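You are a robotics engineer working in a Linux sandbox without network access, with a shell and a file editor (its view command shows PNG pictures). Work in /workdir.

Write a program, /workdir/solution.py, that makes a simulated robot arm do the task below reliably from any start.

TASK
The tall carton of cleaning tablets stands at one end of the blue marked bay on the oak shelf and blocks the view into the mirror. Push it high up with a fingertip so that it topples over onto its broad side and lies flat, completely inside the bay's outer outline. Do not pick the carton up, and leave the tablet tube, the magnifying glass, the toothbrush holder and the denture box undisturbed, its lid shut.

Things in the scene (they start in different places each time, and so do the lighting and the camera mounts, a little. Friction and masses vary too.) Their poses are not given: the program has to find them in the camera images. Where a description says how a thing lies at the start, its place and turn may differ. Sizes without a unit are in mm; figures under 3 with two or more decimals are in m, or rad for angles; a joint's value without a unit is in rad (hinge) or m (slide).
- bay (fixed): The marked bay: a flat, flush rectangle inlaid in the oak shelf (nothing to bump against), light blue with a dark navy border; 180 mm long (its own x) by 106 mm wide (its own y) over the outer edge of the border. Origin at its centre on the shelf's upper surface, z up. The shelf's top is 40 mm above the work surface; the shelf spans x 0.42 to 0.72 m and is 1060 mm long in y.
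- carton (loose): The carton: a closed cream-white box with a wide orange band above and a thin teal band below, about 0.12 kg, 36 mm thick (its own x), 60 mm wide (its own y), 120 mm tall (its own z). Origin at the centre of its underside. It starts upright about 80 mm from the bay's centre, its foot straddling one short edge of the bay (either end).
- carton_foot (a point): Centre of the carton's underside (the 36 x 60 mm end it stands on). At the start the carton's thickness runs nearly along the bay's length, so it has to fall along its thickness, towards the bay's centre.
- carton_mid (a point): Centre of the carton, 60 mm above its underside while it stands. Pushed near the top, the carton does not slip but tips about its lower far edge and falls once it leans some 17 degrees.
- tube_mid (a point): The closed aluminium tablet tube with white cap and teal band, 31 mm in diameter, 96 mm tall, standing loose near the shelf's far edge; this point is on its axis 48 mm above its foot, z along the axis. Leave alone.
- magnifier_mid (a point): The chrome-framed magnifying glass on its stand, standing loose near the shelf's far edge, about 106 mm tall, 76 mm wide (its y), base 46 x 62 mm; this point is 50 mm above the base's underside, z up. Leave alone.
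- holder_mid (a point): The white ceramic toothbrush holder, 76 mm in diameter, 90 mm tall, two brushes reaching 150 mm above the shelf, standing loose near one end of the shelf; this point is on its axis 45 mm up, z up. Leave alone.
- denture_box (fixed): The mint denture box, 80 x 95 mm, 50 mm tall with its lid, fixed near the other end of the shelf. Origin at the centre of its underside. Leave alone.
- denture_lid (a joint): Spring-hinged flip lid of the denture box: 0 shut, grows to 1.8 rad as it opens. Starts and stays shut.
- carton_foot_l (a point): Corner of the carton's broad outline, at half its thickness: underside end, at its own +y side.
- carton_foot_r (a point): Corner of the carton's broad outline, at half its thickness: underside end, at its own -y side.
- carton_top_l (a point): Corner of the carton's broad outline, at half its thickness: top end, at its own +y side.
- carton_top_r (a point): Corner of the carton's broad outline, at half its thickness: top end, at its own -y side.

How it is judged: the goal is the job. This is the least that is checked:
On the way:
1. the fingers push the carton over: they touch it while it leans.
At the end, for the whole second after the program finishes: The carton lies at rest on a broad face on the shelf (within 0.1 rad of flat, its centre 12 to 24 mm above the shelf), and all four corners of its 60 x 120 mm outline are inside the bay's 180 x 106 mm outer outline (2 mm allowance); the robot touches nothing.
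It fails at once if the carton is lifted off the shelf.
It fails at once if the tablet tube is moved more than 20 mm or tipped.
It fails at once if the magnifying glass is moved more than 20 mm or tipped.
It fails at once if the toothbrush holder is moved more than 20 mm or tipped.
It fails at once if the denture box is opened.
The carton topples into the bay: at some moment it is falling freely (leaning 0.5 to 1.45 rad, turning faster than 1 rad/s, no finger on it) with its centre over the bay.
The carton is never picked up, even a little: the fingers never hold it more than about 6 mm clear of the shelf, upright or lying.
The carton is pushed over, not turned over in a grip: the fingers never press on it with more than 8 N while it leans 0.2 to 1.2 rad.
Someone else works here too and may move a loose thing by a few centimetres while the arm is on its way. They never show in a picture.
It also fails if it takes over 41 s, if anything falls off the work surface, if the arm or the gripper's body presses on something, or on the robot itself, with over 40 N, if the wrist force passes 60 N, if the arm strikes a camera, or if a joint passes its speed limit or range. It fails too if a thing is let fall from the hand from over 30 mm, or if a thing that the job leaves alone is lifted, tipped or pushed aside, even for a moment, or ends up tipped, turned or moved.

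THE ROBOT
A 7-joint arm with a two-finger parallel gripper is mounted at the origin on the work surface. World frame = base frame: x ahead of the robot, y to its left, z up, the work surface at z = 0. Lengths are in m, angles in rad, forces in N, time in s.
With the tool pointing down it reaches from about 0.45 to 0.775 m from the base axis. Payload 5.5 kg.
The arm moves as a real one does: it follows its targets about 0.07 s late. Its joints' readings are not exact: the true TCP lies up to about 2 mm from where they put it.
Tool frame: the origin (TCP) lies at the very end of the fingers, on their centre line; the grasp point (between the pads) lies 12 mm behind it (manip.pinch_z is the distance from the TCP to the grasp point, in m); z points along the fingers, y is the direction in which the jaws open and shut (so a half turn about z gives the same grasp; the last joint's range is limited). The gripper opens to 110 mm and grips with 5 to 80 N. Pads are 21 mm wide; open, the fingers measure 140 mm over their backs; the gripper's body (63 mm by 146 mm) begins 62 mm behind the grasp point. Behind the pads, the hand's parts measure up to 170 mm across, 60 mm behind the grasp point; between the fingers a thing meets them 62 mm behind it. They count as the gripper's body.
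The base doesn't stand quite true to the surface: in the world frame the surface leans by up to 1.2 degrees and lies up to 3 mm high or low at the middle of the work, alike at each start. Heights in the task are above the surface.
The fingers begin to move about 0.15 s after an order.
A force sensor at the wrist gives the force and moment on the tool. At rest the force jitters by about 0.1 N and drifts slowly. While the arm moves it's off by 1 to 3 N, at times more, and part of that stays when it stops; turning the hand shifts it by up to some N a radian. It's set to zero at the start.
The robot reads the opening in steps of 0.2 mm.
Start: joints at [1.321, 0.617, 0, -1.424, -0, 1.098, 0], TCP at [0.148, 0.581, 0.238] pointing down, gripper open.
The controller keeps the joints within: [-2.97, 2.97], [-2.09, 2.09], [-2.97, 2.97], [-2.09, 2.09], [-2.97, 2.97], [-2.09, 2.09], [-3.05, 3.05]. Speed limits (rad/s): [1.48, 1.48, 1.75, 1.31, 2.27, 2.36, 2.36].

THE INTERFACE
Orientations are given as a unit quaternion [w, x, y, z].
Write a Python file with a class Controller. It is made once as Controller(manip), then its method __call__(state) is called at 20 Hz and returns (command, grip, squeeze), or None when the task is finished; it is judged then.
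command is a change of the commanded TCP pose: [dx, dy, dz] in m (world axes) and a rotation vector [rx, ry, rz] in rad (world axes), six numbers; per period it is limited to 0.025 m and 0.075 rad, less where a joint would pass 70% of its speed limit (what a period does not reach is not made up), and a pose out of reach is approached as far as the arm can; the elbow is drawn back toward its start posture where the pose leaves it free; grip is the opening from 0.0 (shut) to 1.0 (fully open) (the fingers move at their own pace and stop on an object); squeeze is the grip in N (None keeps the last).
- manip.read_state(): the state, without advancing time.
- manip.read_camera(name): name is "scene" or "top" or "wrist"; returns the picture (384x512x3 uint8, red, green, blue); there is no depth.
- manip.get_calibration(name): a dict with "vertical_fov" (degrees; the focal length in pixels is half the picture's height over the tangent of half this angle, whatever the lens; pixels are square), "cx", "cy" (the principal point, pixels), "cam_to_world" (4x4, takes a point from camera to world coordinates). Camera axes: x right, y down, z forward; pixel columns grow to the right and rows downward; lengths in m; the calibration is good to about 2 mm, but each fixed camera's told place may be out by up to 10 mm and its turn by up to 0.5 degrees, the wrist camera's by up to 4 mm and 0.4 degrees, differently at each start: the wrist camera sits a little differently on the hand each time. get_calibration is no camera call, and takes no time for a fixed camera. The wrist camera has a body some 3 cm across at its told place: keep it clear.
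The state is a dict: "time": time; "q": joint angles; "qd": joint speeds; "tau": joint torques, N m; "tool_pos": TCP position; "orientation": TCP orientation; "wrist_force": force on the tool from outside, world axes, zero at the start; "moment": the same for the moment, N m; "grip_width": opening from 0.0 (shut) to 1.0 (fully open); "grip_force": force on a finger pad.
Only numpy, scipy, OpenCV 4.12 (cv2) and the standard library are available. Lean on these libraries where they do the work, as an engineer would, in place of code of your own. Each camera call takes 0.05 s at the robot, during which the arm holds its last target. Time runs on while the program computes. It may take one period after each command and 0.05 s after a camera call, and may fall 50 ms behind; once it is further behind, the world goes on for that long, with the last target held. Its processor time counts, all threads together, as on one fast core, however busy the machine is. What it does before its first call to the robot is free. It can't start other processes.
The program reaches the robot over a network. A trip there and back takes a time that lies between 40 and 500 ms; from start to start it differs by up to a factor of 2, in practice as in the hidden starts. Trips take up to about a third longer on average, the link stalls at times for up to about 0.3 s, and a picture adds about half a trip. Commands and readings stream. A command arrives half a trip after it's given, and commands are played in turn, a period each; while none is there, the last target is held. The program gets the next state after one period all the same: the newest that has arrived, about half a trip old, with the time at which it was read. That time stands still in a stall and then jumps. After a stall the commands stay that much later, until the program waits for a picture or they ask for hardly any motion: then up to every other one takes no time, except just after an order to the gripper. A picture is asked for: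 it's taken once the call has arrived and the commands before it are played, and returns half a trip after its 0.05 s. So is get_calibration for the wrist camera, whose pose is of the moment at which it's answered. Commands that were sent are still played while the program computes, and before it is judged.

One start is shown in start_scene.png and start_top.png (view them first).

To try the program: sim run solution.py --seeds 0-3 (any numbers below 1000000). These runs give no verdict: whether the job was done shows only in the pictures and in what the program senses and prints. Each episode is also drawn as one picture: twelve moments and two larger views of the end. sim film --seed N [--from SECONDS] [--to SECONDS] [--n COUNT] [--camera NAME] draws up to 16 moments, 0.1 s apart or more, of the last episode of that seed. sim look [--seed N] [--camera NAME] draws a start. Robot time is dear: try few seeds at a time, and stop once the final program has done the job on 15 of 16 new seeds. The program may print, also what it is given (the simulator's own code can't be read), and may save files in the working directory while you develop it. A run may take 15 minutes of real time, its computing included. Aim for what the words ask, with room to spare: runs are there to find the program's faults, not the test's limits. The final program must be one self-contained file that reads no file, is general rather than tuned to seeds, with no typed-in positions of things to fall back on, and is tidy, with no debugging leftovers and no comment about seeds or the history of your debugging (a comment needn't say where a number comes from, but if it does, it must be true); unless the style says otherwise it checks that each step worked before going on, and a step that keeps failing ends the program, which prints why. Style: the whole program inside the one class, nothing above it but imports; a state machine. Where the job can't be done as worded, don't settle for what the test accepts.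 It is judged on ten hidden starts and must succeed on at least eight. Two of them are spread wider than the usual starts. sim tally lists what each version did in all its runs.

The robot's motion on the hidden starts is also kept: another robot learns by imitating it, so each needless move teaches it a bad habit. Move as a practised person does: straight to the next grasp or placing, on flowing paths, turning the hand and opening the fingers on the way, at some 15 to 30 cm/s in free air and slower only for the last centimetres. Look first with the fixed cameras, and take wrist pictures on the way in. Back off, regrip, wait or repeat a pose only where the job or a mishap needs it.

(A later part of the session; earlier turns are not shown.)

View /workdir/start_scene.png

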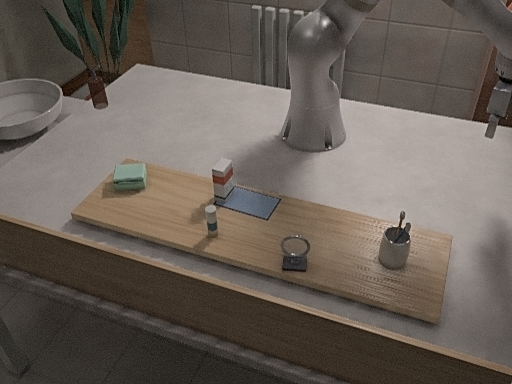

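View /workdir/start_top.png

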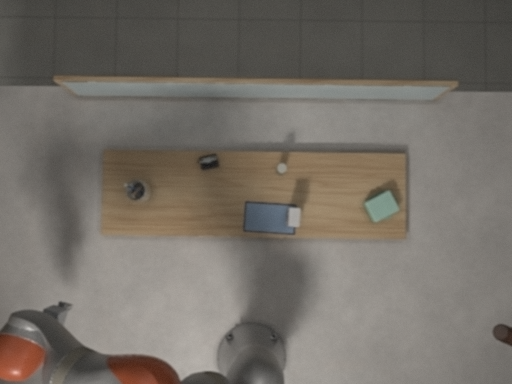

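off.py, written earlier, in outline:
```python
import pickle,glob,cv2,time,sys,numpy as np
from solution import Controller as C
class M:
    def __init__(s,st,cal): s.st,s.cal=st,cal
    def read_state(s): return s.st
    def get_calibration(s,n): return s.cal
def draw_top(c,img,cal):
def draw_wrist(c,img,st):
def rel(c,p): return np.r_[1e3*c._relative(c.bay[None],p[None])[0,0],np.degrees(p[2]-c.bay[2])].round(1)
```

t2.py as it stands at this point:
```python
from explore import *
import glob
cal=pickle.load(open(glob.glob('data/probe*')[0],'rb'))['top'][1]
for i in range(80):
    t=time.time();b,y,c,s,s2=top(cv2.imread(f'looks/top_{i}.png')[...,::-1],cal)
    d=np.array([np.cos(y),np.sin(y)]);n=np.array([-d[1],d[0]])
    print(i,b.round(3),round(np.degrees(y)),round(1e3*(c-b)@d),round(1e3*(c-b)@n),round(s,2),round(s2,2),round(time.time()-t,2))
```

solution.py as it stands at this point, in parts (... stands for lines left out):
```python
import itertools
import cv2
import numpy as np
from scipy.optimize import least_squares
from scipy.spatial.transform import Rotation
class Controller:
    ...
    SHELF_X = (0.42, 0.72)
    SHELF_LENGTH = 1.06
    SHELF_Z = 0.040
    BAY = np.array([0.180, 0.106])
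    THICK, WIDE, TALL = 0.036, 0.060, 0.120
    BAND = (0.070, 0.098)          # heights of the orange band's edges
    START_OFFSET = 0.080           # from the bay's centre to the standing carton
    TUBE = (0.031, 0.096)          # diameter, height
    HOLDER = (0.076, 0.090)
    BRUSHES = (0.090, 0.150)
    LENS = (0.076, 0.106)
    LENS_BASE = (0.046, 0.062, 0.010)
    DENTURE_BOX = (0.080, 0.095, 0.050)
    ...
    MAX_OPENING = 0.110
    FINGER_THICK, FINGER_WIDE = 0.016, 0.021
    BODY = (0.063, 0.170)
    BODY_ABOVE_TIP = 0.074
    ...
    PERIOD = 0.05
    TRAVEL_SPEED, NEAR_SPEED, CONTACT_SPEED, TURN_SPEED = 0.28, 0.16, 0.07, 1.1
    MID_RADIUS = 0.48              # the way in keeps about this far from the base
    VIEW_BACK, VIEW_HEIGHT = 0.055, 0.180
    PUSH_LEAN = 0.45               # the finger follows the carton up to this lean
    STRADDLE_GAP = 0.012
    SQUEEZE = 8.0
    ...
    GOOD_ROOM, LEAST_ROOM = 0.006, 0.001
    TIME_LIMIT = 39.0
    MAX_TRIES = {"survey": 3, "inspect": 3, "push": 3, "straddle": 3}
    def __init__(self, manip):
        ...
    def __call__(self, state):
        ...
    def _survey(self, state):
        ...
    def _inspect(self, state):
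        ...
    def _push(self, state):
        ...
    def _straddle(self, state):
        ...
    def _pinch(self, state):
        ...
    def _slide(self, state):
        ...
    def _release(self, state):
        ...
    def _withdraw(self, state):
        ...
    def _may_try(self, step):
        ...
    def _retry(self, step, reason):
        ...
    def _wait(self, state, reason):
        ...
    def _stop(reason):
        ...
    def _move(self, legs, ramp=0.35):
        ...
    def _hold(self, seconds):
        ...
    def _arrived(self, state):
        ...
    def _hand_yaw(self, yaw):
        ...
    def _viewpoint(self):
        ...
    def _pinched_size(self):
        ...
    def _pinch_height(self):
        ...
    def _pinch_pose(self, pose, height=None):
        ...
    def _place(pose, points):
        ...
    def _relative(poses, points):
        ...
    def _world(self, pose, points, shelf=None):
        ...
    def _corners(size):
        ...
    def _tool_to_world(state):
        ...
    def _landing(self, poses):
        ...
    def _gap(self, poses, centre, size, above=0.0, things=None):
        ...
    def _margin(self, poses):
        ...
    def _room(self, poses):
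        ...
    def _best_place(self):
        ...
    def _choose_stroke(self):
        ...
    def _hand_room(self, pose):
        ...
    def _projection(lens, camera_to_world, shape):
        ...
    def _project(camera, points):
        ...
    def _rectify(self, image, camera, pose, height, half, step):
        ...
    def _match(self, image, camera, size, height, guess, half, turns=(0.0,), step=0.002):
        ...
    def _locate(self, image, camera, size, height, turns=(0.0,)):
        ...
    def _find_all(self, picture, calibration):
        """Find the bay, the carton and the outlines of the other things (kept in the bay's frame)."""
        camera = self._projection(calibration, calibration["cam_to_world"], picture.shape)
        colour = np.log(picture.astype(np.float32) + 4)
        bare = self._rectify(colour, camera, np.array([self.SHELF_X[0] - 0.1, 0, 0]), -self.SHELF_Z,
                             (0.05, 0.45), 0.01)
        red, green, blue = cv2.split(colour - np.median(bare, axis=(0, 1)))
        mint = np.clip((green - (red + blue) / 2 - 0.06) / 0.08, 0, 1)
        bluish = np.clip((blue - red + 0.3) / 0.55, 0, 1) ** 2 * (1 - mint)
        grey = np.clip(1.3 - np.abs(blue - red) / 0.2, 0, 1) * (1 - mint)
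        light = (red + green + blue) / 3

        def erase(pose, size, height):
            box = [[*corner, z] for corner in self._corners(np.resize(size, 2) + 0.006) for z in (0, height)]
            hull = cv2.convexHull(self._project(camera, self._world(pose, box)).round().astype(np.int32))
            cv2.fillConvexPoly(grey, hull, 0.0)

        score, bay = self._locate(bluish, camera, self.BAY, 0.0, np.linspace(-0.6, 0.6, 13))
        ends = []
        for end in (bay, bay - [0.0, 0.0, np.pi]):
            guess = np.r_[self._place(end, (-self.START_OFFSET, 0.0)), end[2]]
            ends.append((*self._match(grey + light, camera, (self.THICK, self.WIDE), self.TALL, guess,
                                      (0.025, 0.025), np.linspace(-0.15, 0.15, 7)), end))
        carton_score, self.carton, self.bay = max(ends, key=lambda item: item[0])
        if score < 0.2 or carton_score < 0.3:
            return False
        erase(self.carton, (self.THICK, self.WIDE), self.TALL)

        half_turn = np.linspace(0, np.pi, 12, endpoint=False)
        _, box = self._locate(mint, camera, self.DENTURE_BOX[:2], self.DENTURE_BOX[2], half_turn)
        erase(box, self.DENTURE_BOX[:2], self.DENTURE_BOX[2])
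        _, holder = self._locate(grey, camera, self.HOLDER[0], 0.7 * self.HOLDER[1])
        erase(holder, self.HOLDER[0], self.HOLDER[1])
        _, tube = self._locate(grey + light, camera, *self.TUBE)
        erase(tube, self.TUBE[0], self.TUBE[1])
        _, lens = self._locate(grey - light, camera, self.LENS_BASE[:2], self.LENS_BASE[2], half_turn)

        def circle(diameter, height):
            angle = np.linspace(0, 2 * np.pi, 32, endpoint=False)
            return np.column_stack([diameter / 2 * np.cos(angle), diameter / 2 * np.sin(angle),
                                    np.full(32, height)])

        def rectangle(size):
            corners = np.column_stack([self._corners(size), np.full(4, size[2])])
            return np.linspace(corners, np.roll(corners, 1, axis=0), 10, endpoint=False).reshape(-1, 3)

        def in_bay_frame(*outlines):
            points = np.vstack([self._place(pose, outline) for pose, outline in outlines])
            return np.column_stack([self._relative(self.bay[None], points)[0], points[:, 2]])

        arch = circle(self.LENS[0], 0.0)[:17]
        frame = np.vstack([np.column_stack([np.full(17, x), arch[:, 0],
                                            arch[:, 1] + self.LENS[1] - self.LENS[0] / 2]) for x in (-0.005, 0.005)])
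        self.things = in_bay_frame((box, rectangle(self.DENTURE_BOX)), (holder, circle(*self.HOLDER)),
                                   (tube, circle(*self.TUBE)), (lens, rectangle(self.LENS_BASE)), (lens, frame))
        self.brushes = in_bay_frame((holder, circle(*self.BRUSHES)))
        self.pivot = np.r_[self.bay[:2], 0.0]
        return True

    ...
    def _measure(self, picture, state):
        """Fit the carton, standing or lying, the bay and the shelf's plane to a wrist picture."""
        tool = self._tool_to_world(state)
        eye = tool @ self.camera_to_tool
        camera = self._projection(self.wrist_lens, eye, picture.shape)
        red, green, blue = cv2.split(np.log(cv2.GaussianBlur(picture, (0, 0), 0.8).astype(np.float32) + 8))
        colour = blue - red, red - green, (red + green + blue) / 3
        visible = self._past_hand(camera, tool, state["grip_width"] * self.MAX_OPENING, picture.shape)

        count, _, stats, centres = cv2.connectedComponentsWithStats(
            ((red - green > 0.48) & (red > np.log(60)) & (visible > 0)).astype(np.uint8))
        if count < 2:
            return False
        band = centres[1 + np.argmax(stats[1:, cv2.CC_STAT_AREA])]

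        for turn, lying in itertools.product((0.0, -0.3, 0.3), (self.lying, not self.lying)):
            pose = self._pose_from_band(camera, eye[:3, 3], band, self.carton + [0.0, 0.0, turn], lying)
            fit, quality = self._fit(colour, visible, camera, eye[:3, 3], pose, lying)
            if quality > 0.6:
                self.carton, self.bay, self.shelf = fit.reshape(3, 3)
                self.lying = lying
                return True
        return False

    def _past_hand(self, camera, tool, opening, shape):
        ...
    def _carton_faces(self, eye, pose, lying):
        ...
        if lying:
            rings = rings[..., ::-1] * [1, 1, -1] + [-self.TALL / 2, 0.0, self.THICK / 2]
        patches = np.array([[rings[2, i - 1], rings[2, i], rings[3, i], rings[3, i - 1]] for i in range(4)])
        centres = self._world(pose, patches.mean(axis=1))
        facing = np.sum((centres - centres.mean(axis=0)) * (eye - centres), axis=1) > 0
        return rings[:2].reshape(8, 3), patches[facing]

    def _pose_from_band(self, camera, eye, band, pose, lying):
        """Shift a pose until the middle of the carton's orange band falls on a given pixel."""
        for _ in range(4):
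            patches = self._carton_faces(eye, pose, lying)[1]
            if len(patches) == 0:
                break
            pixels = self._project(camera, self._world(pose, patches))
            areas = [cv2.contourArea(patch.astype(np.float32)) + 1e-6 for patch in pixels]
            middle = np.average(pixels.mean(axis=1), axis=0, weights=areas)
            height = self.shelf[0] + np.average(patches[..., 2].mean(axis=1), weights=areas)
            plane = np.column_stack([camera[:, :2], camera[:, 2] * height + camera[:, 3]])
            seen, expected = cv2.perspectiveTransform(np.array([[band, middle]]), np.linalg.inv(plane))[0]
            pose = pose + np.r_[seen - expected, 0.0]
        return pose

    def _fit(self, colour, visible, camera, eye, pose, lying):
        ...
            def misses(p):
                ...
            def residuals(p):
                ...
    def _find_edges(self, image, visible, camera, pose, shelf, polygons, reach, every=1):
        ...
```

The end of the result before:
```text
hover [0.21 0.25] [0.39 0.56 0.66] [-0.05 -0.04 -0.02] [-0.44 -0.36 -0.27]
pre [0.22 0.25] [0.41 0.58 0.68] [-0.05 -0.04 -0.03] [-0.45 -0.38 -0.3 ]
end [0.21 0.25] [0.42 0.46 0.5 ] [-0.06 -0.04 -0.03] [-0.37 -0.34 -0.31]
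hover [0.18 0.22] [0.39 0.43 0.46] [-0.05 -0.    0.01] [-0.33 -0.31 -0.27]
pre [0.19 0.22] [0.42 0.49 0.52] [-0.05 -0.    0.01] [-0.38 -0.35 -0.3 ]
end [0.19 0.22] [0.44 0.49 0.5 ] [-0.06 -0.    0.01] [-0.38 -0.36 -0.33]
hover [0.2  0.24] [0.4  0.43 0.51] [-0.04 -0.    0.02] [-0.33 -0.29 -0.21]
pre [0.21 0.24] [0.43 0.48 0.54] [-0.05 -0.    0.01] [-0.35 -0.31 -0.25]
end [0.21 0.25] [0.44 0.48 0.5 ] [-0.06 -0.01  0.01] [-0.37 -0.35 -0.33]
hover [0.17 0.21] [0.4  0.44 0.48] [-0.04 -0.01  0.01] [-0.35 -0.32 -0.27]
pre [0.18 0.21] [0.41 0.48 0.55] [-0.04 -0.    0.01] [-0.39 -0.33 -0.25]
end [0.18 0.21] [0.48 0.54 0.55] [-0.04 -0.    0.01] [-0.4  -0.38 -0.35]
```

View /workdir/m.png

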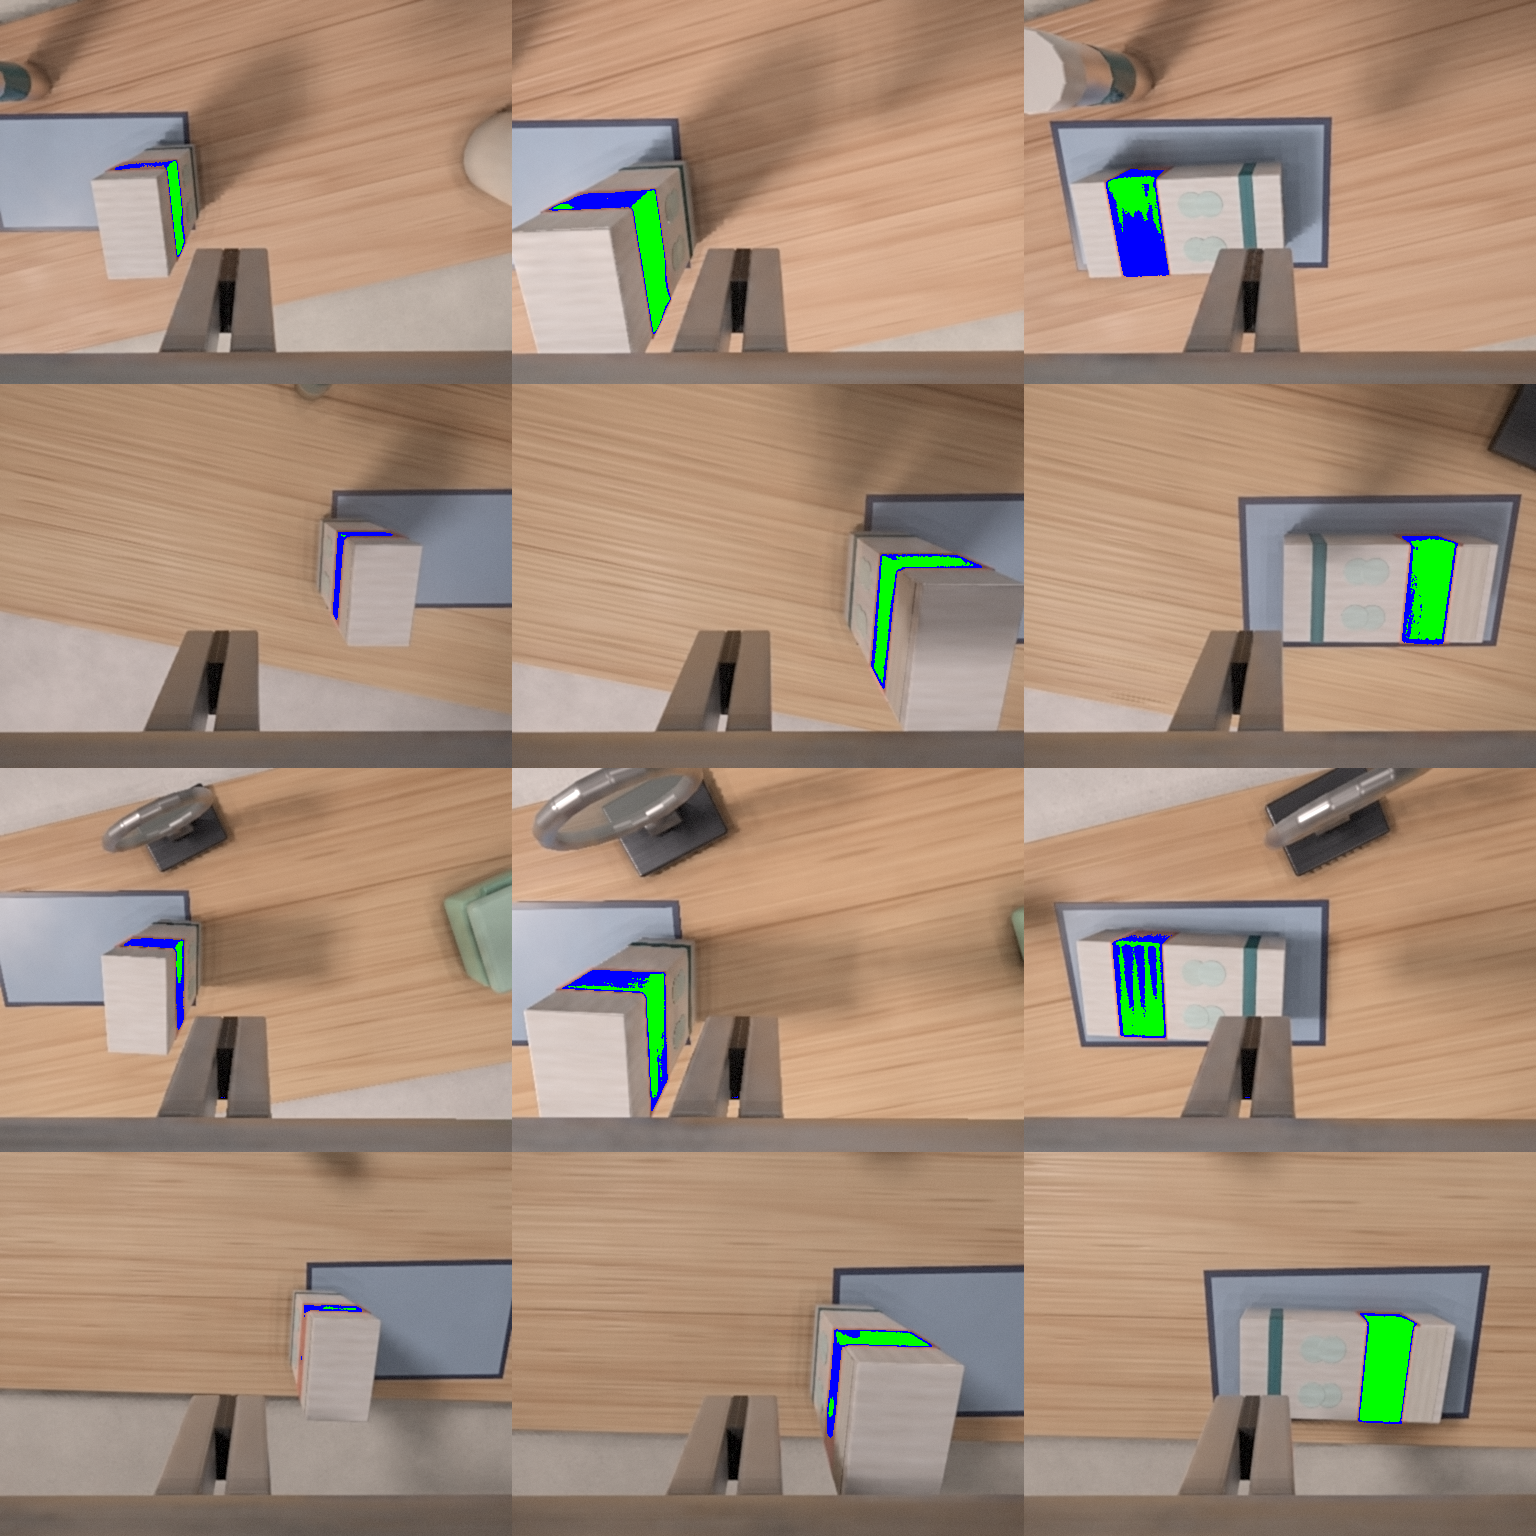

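```bash
cd /workdir; python3 - <<'E'
s=open('solution.py').read()
i=s.index("        count, _, stats, centres"); j=s.index("        for turn, lying in itertools")
s=s[:i]+"        orange = np.clip(colour[1] - np.median(colour[1][::8, ::8]), 0, 0.3) * visible\n\n"+s[j:]
s=s.replace("colour = blue - red, red - green, (red + green + blue) / 3","colour = blue - red, red + blue - 2 * green, (red + green + blue) / 3")
s=s.replace("eye[:3, 3], band, self.carton","eye[:3, 3], orange, self.carton")
s=s.replace("picture.shape)\n\n        orange","picture.shape)\n        orange")
i=s.index("    def _pose_from_band"); j=s.index("    def _fit(")
s=s[:i]+'''    def _pose_from_band(self, camera, eye, orange, pose, lying):
        """Shift a pose until the model's band covers the orange in the picture."""
        pad = 60
        orange = cv2.copyMakeBorder(orange, pad, pad, pad, pad, cv2.BORDER_CONSTANT)
        for _ in range(3):
            patches = self._carton_faces(eye, pose, lying)[1]
            if len(patches) == 0:
                break
            pixels = self._project(camera, self._world(pose, patches))
            corner = pixels.min(axis=(0, 1)) - 6
            size = np.clip(pixels.max(axis=(0, 1)) - corner + 6, 1, 300).astype(int)
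            template = np.zeros(size[::-1], np.float32)
            for patch in pixels:
                cv2.fillConvexPoly(template, (patch - corner).round().astype(np.int32), 1.0)
            place = cv2.minMaxLoc(cv2.matchTemplate(orange, template, cv2.TM_CCOEFF))[3]
            middle = pixels.mean(axis=(0, 1))
            height = self.shelf[0] + patches[..., 2].mean()
            plane = np.column_stack([camera[:, :2], camera[:, 2] * height + camera[:, 3]])
            seen, expected = cv2.perspectiveTransform(np.array([[middle + place - pad - corner, middle]]),
                                                      np.linalg.inv(plane))[0]
            pose = pose + np.r_[seen - expected, 0.0]
        return pose

'''+s[j:]
open('solution.py','w').write(s)
E
OMP_NUM_THREADS=1 python3 off.py
cat > t5.py <<'E'
from off import *
pr=pickle.load(open(glob.glob('data/probe*')[0],'rb')); cal=pr['top'][1]
ims=[]
for i in range(80):
    c=C(M(pr['state'],pr['wrist'][1])); img=cv2.imread(f'looks/top_{i}.png')[...,::-1].copy()
    ok=c._find_all(img,cal)
    if not ok: print(i,'NOT FOUND'); continue
    t=time.process_time(); g,r=c._best_place(); t=time.process_time()-t
    room=c._room(c.carton[None])[0]
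    if room<.01 or c._choose_stroke()!=(0.018+.014+.016,0,.104): print(i,rel(c,c.carton),'room',round(room*1e3,1),'best',round(r*1e3,1),rel(c,g),c._choose_stroke(),'hand',round(c._hand_room(c.carton)*1e3),round(c._hand_room(g)*1e3),round(t,3))
    im=cv2.resize(draw_top(c,img,cal)[390:780,255:1305],None,fx=.48,fy=.48,interpolation=cv2.INTER_AREA); cv2.putText(im,str(i),(3,14),0,.5,(0,255,255)); ims.append(im)
for k in (0,1): cv2.imwrite(f'm{k}.png',np.vstack([np.hstack(ims[i:i+4]) for i in range(40*k,40*k+40,4)]))
E
OMP_NUM_THREADS=1 python3 t5.py
```

View /workdir/m0.png

View /workdir/m1.png

```text
True top [ 0.5948 -0.0785  1.3258] [-78.   6.   0.] 0.06005093100000003
   q 0.9710144927536232
hover True False [ 0.5847 -0.0792  1.3331] [ 0.0426 -0.0094 -0.0023] [-78.6   3.2   1.8] 0.068
   q 0.9692307692307692
pre True False [ 0.5847 -0.0795  1.3418] [ 0.0413 -0.0135  0.0013] [-78.1   4.2   1.8] 0.062
pred [-0.2  6.6  1.8]
   q 0.7872340425531915
end True True [ 0.5858 -0.0801  1.3405] [ 0.0434 -0.0157  0.0032] [1.7 6.7 2.2] 0.077
True top [ 0.5522 -0.0434 -1.3408] [-80.   -0.   -2.9] 0.05742134499999996
   q 0.9367088607594937
hover True False [ 0.5603 -0.0645 -1.3261] [ 0.0397  0.0002 -0.0014] [-84.8   1.3  -1.1] 0.072
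   q 0.9183673469387755
pre True False [ 0.5605 -0.062  -1.3322] [ 0.0414 -0.0114  0.0009] [-83.4   0.8  -0.5] 0.066
pred [-5.4  0.1 -0.5]
   q 0.9553571428571429
end True True [ 0.5592 -0.0615 -1.3359] [ 0.0415 -0.0017 -0.0014] [-1.3 -1.4 -0.5] 0.071
True top [ 0.6229 -0.0107  1.3708] [-77.8   1.8  -5.7] 0.05584759500000003
   q 0.921875
hover True False [ 0.6064 -0.0127  1.3651] [ 0.0377 -0.0188  0.0022] [-80.    2.   -3.4] 0.08
   q 0.96875
pre True False [ 0.6067 -0.0113  1.3683] [ 0.037  -0.0211  0.0027] [-80.2   2.2  -3.2] 0.062
pred [-2.4 -2.1 -3.2]
   q 0.6
   q 0.2375
   q 0.35555555555555557
   q 0.061224489795918366
   q 0.16666666666666666
   q 0.10126582278481013
end False True [ 0.6067 -0.0113  1.3683] [ 0.037  -0.0211  0.0027] [-2.4 -2.1 -3.2] 0.455
True top [ 0.494  -0.256  -1.5408] [-87.9  -2.4   2.9] 0.05321809200000005
   q 0.7792207792207793
hover True False [ 0.493  -0.2485 -1.515 ] [ 0.0409  0.0039 -0.0032] [-87.5   1.5  -2.9] 0.069
   q 0.9135802469135802
pre True False [ 0.4943 -0.2468 -1.5101] [ 0.0432 -0.003  -0.0022] [-86.3   1.3  -3.1] 0.066
pred [-8.4 -2.9 -3.1]
   q 0.8666666666666667
end True True [ 0.4928 -0.2457 -1.5185] [ 0.0448 -0.0006 -0.0017] [-5.6 -3.6 -2.9] 0.063
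4 [-74.3  -6.3  -2.9] room 9.8 best 19.0 [-75.  -4.   0.] (0.048, 0.0, 0.104) hand 66 67 0.018
5 [-84.    0.4  -5.7] room 9.8 best 23.0 [-81.   0.   0.] (0.048, 0.0, 0.104) hand 61 60 0.018
7 [-84.6   5.6   5.7] room 3.8 best 19.0 [-87.   4.   0.] (0.048, 0.0, 0.104) hand 112 109 0.018
12 [-84.4  -3.6  -5.7] room 5.8 best 19.0 [-87.  -4.   0.] (0.048, 0.0, 0.104) hand 70 74 0.014
14 [-82.  -2.   0.] room -27.8 best -2.8 [-86.6  12.2   5.7] (0.048, 0.0, 0.104) hand 40 32 0.018
24 [-78.   2.   0.] room -17.2 best 3.0 [-75. -20.   0.] (0.048, 0.0, 0.104) hand 31 41 0.018
28 [-84.   2.   0.] room -29.6 best -10.3 [-103.4    6.5   11.5] (0.048, 0.0, 0.104) hand 40 62 0.017
37 [-82.   4.   0.] room -9.3 best 9.0 [-99. -12.   0.] (0.048, 0.0, 0.104) hand 32 46 0.014
41 [-78.   -0.1  -2.9] room -27.8 best -11.1 [-103.4    6.5   11.5] (0.048, 0.0, 0.104) hand 53 78 0.015
43 [-82.4  -3.8  -5.7] room 5.6 best 19.0 [-81.  -4.   0.] (0.040999999999999995, 0.01, 0.104) hand -28 -30 0.015
47 [-76.    0.4   5.7] room 9.0 best 23.0 [-75.   0.   0.] (0.048, 0.0, 0.104) hand 82 82 0.014
50 [-82.   4.   0.] room 6.2 best 13.0 [-93.  10.   0.] (0.048, 0.0, 0.104) hand 73 63 0.015
52 [-77.4   5.8  -5.7] room -12.7 best 3.5 [-75. -18.   0.] (0.048, 0.0, 0.104) hand 20 32 0.015
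56 [-80.1  -2.   -2.9] room -8.5 best 10.0 [-81.  12.   0.] (0.048, 0.0, 0.104) hand 37 47 0.015
58 [-82.4  -3.8  -5.7] room -13.5 best -2.1 [-81. -22.   0.] (0.048, 0.0, 0.104) hand 22 34 0.015
59 [-83.6  -4.4   5.7] room -29.4 best -18.0 [-103.4   -6.5  -11.5] (0.048, 0.0, 0.104) hand 27 47 0.015
60 [-86.   -0.6   5.7] room -27.1 best -25.8 [-86.6  -7.8   5.7] (0.048, 0.0, 0.104) hand 113 120 0.017
63 [-86.4  -7.7  -2.9] room 8.5 best 19.0 [-87.  -4.   0.] (0.048, 0.0, 0.104) hand 27 28 0.018
65 [-80.3  -2.   -8.6] room 0.7 best 21.0 [-81.  -2.   0.] (0.048, 0.0, 0.104) hand 81 88 0.018
66 [-84.   6.   0.] room -20.6 best 3.1 [-86.6  -6.2  -5.7] (0.048, 0.0, 0.104) hand 49 65 0.019
72 [-86.4  -3.4  -5.7] room 6.0 best 19.0 [-87.  -4.   0.] (0.048, 0.0, 0.104) hand 94 97 0.015
75 [-74.4   4.6   5.7] room 4.8 best 19.0 [-75.   4.   0.] (0.048, 0.0, 0.104) hand 63 58 0.015
78 [-84.   -0.6   8.6] room -30.0 best -5.0 [-50.6 -29.8   5.7] (0.048, 0.0, 0.104) hand 14 15 0.015
79 [-90.  -6.   0.] room -7.4 best 4.6 [-87. -18.   0.] (0.048, 0.0, 0.104) hand 46 50 0.015
```

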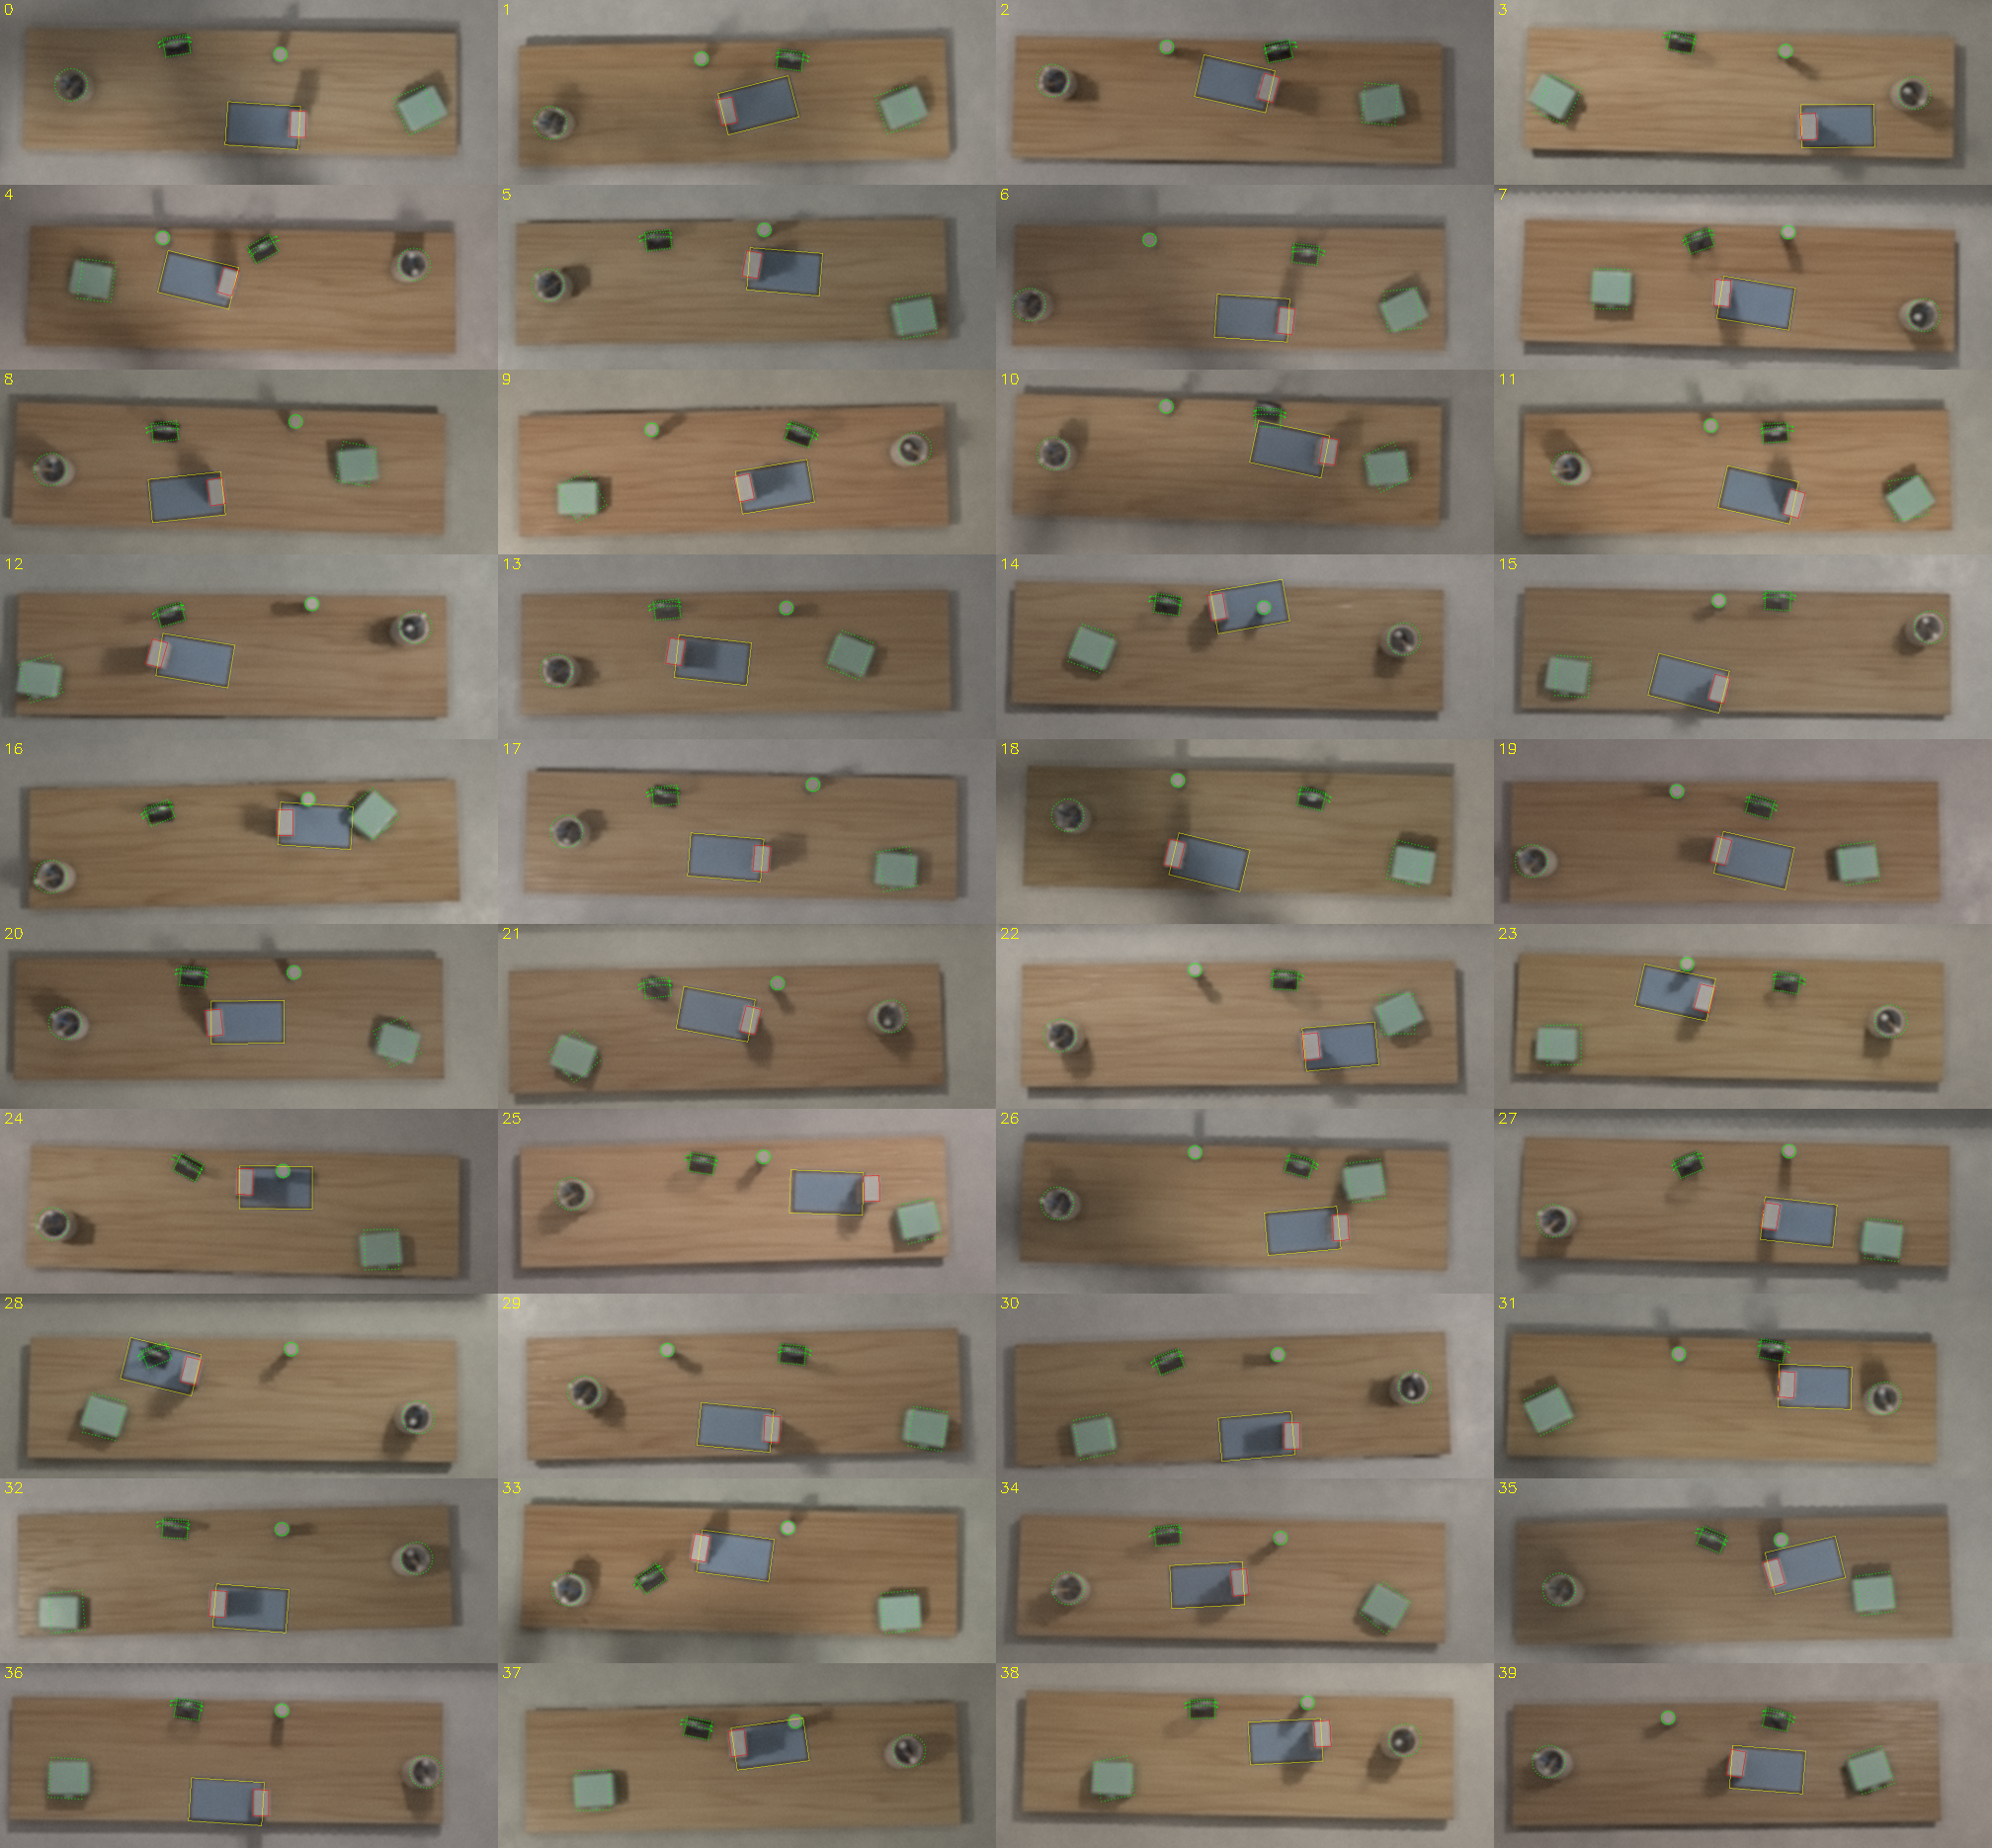

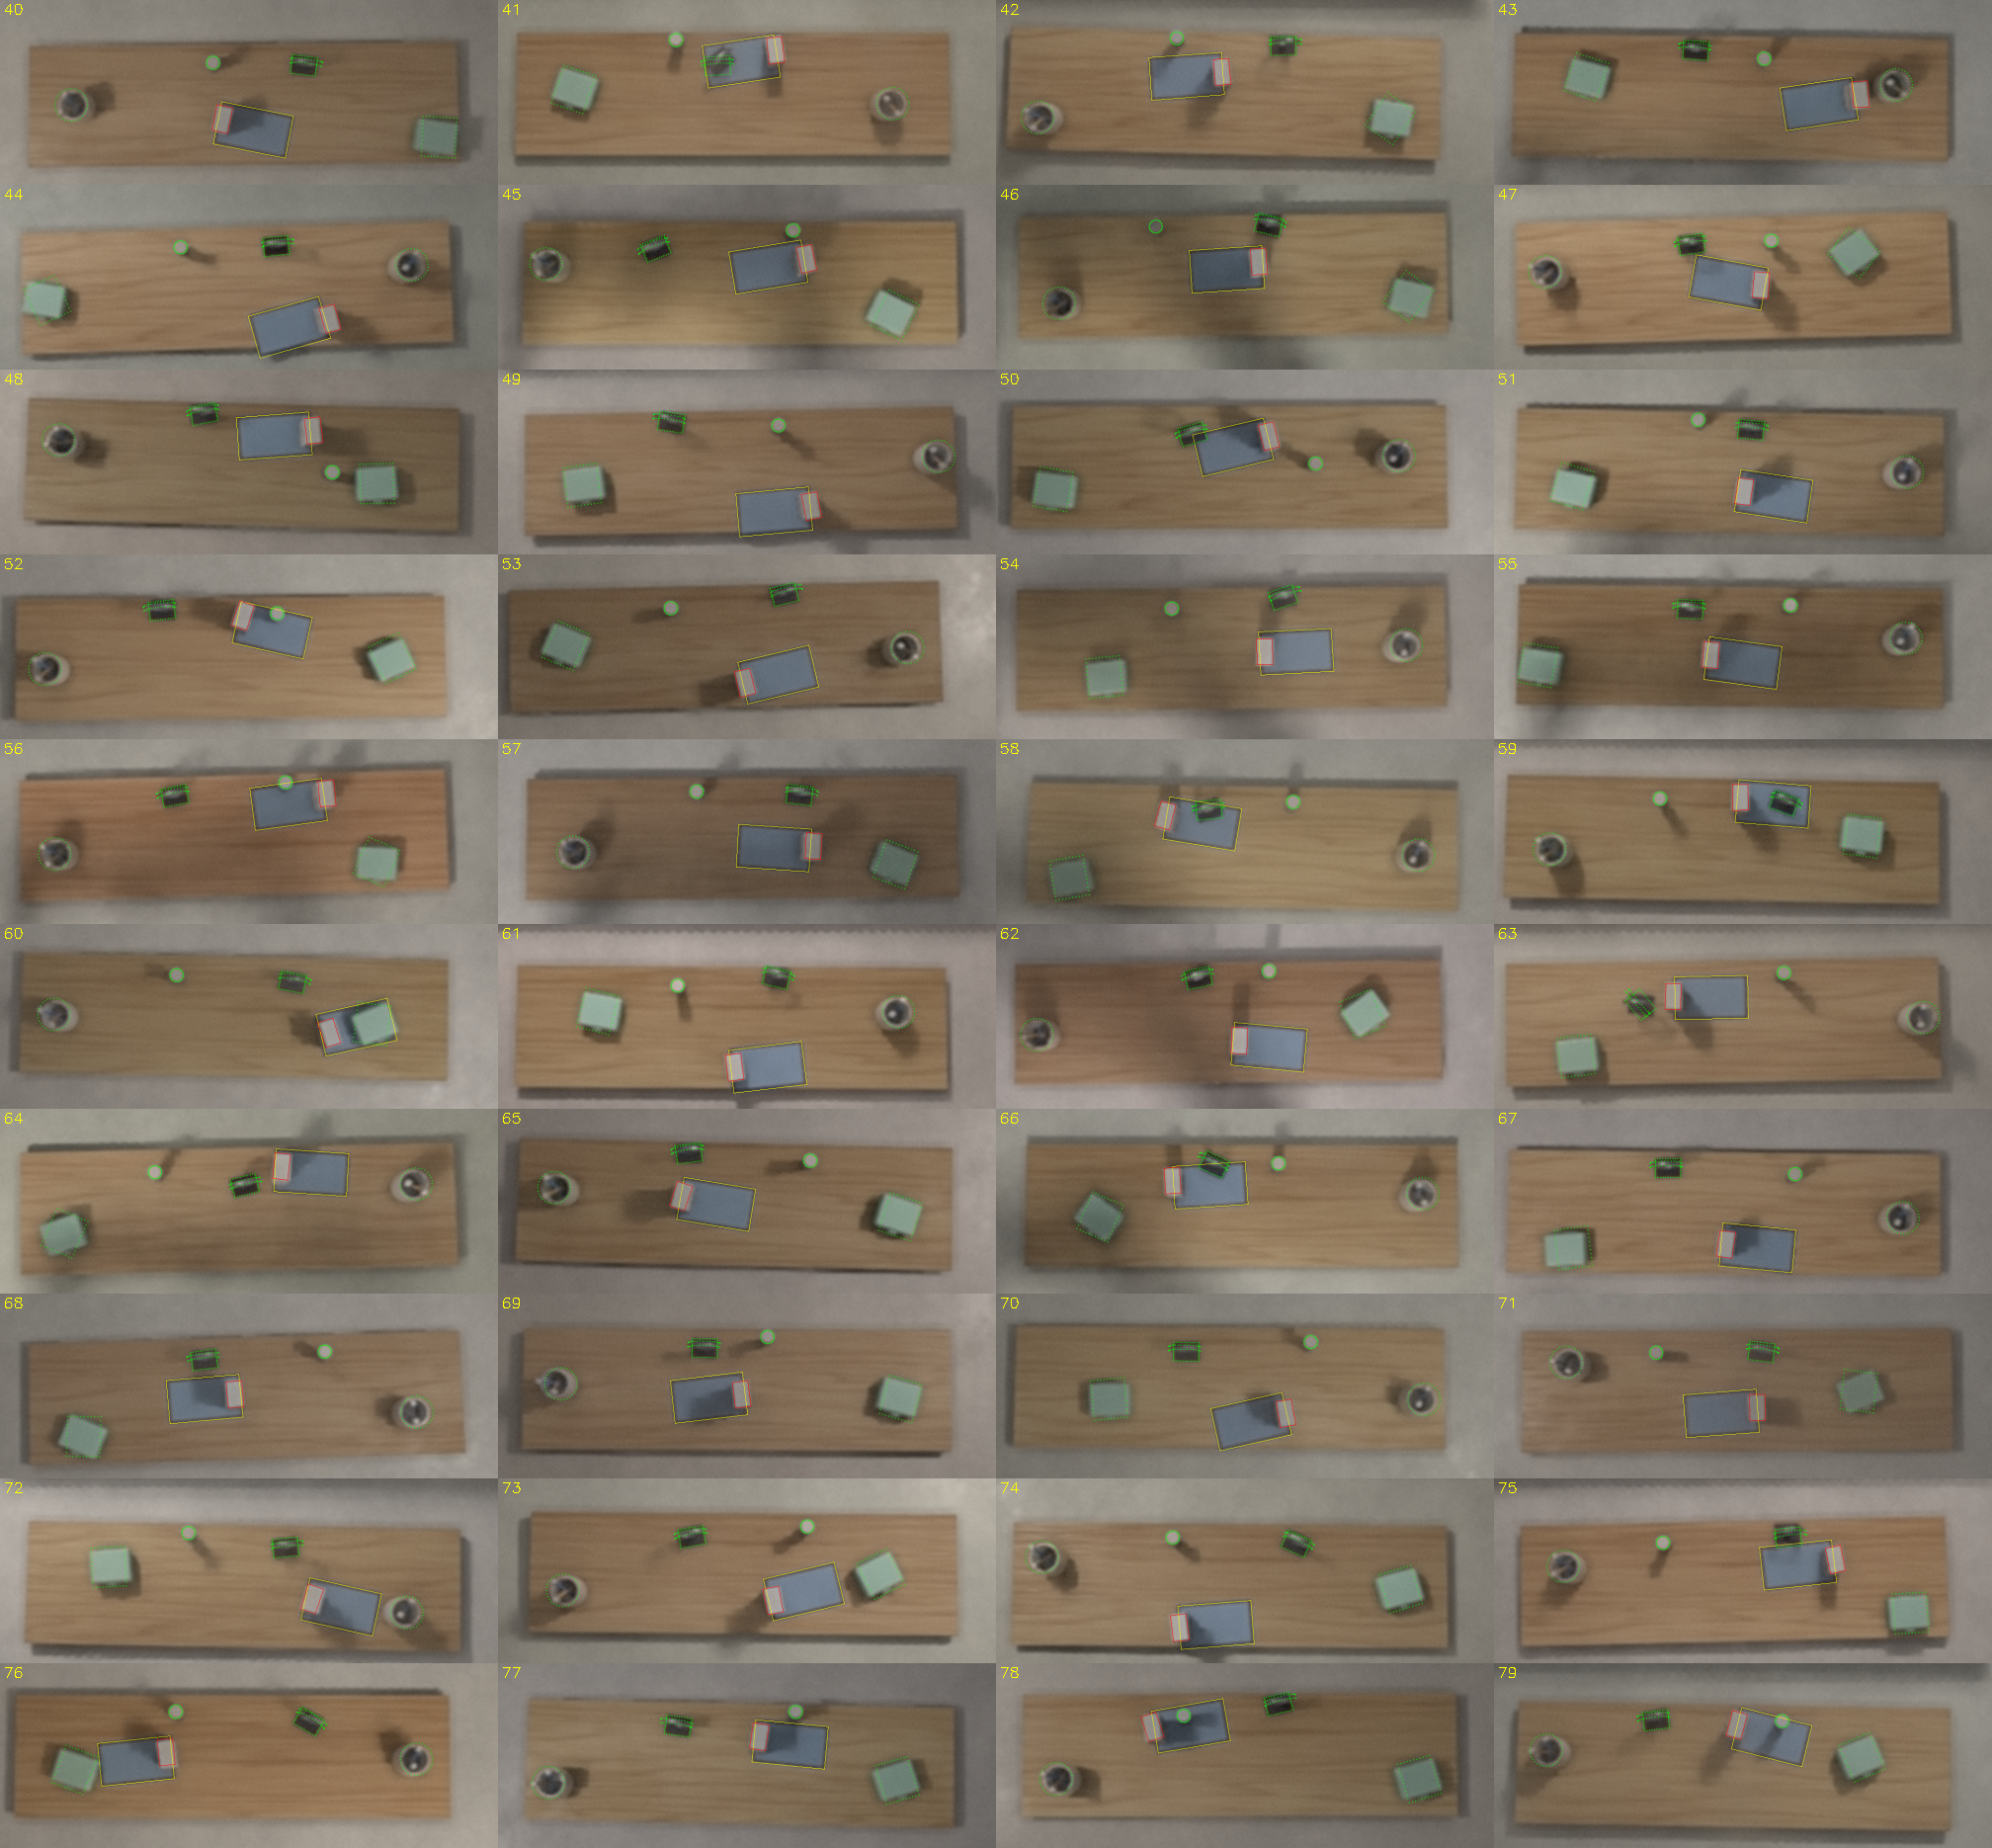

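```bash
cd /workdir; cat > t6.py <<'E'
from off import *
import solution
for f in ['0.594_-0.081','0.552_-0.042','0.622_-0.013','0.493_-0.254']:
  d=pickle.load(open(f'data/e_{f}.pkl','rb')); P=d['pics']; print(f,P[0]['cal']['vertical_fov'])
  for k in (0,-.04,-.08,-.12,-.16):
    c=C(M(P[0]['state'],P[0]['cal'])); c._find_all(P[2]['img'],P[2]['cal']); out=[]
    cal=P[0]['cal']; fo=192/np.tan(np.radians(cal['vertical_fov'])/2); K=np.array([[fo,0,cal['cx']],[0,fo,cal['cy']],[0,0,1]])
    for p in P[3:]:
        if p['name']!='wrist' or p['tag']=='post': continue
        if p['tag']=='end': c.carton=c._landing(c.carton); c.lying=True
        costs=[]
        from scipy.optimize import least_squares as ls
        def l2(*a,**kw):
            r=ls(*a,**kw); costs.append(np.sqrt(2*r.cost/len(r.fun))); return r
        solution.least_squares=l2
        ok=c._measure(cv2.undistort(p['img'],K,np.array([k,0,0,0.])),p['after']); out.append(f"{int(ok)} {costs[3]:.2f} {(c.bay[:2]*1e3).round(1)} {(c.shelf*1e3).round(0)} {rel(c,c.carton)}")
    print(k,' | '.join(out))
E
OMP_NUM_THREADS=1 python3 t6.py
```

```text
0.594_-0.081 56.08351176337655
0 1 0.45 [584.7 -79.2] [43. -9. -2.] [-78.6   3.2   1.8] | 1 0.44 [584.7 -79.5] [ 41. -14.   1.] [-78.1   4.2   1.8] | 1 0.60 [585.8 -80.1] [ 43. -16.   3.] [1.7 6.7 2.2]
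-0.04 1 0.42 [585.6 -79.3] [45. -8.  1.] [-79.    3.3   2.4] | 1 0.44 [585.7 -80.2] [46. -9.  5.] [-78.5   3.7   2.2] | 1 0.60 [586.3 -79.9] [ 46. -11.   5.] [1.2 6.6 2.4]
-0.08 1 0.48 [586.2 -79.8] [47. -7.  2.] [-79.1   3.5   2.3] | 1 0.48 [586.8 -80.9] [50. -6.  8.] [-79.    3.5   2.7] | 1 0.61 [586.9 -79.7] [49. -6.  6.] [0.7 6.4 2.2]
-0.12 1 0.62 [586.9 -80.1] [49. -7.  4.] [-79.2   3.4   2.1] | 1 0.47 [587.8 -80.7] [50. -7.  8.] [-79.3   3.6   2.7] | 0 0.68 [587.8 -80.7] [50. -7.  8.] [-1.4  7.2  2.7]
-0.16 1 0.71 [587.7 -80.4] [52. -6.  4.] [-79.4   3.3   2.3] | 1 0.51 [589.  -81.1] [53. -6.  9.] [-79.9   3.1   3.2] | 0 0.77 [589.  -81.1] [53. -6.  9.] [-2.   7.4  3.2]
0.552_-0.042 56.08351176337655
0 1 0.62 [560.3 -64.5] [40.  0. -1.] [-84.8   1.3  -1.1] | 1 0.58 [560.5 -62. ] [ 41. -11.   1.] [-83.4   0.8  -0.5] | 1 0.61 [559.2 -61.5] [41. -2. -1.] [-1.3 -1.4 -0.5]
-0.04 1 0.56 [561.1 -64.4] [42. -0. -1.] [-85.2   1.5  -1.4] | 1 0.63 [561.6 -61.3] [ 45. -14.   3.] [-83.7   0.9  -0.3] | 1 0.53 [559.7 -61.7] [ 44. -15.  -2.] [-1.5 -1.1 -0.6]
-0.08 1 0.56 [561.9 -64.1] [45. -2.  1.] [-85.4   1.5  -1.4] | 1 0.75 [562.6 -60.7] [ 49. -16.   4.] [-84.    1.1  -0.4] | 1 0.66 [560.4 -62. ] [ 47. -19.  -1.] [-2.3 -0.9 -0.6]
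-0.12 1 0.63 [562.9 -63.6] [47. -4.  2.] [-85.4   1.3  -1.7] | 1 0.63 [564.  -62.3] [ 44. -12.   2.] [-84.7   0.6  -1.4] | 1 0.81 [561.2 -62.5] [ 50. -16.  -7.] [-3.5 -0.9 -0.8]
-0.16 1 0.71 [563.8 -63.5] [49. -4.  5.] [-85.8   1.4  -2.2] | 1 0.69 [565.4 -62.5] [ 45. -12.   3.] [-85.2   0.7  -2.1] | 1 0.87 [561.9 -63. ] [ 53. -22.  -3.] [-4.4 -0.7 -1.2]
0.622_-0.013 56.08351176337655
0 1 0.64 [606.4 -12.7] [ 38. -19.   2.] [-80.    2.   -3.4] | 1 0.44 [606.7 -11.3] [ 37. -21.   3.] [-80.2   2.2  -3.2] | 0 0.70 [606.7 -11.3] [ 37. -21.   3.] [-2.4 -2.1 -3.2]
-0.04 1 0.57 [607.3 -12.6] [ 41. -14.   4.] [-80.5   1.6  -2.9] | 1 0.48 [607.8 -12.1] [ 41. -17.   7.] [-80.5   1.9  -2.9] | 0 0.66 [607.8 -12.1] [ 41. -17.   7.] [-2.6 -2.  -2.9]
-0.08 1 0.60 [608. -13.] [ 43. -14.   6.] [-80.7   1.6  -2.9] | 1 0.52 [608.9 -13. ] [ 46. -15.  10.] [-80.9   1.6  -2.5] | 1 0.69 [608.2 -11.7] [ 45. -15.  -2.] [-0.5 -2.5 -3.1]
-0.12 1 0.66 [609.9  -8.3] [ 45. -13.   9.] [-85.8   1.6  -2.9] | 1 0.66 [609.8 -13.5] [ 50. -13.  14.] [-81.4   1.3  -2. ] | 0 0.75 [609.8 -13.5] [ 50. -13.  14.] [-3.4 -1.4 -2. ]
-0.16 1 0.76 [607.1 -24.1] [ 48. -12.  10.] [-70.2   1.6  -2.7] | 1 0.56 [610.5 -13.1] [ 49. -14.  13.] [-81.3   1.5  -2.3] | 0 0.82 [610.5 -13.1] [ 49. -14.  13.] [-3.4 -1.6 -2.3]
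0.493_-0.254 56.08351176337655
0 1 0.58 [ 493.  -248.5] [41.  4. -3.] [-87.5   1.5  -2.9] | 1 0.61 [ 494.3 -246.8] [43. -3. -2.] [-86.3   1.3  -3.1] | 1 0.59 [ 492.8 -245.7] [45. -1. -2.] [-5.6 -3.6 -2.9]
-0.04 1 0.55 [ 494.  -250.5] [44.  1. -2.] [-89.6   1.5  -3. ] | 1 0.58 [ 495.  -246.5] [46. -5. -0.] [-86.3   1.3  -2.9] | 1 0.56 [ 493.2 -246.1] [47. -5. -1.] [-6.1 -3.5 -2.9]
-0.08 1 0.55 [ 494.5 -247.9] [45.  1. -1.] [-87.3   1.3  -3. ] | 1 0.59 [ 495.9 -246.3] [49. -7.  3.] [-86.4   1.5  -3. ] | 1 0.58 [ 493.7 -246.5] [49. -9. -0.] [-6.5 -3.4 -3.1]
-0.12 1 0.62 [ 495.3 -248. ] [48. -1.  0.] [-87.6   1.4  -3.3] | 1 0.59 [ 496.7 -246.1] [ 52. -10.   6.] [-86.5   1.4  -3. ] | 1 0.63 [ 494.1 -246.9] [ 50. -16.   3.] [-6.8 -3.3 -3.1]
-0.16 1 0.70 [ 496.1 -247.9] [50. -3.  1.] [-87.6   1.4  -3.5] | 1 0.65 [ 497.6 -245.9] [ 55. -13.   8.] [-86.6   1.6  -3. ] | 1 0.76 [ 494.5 -247.2] [ 52. -23.   6.] [-7.  -3.1 -3.3]
```

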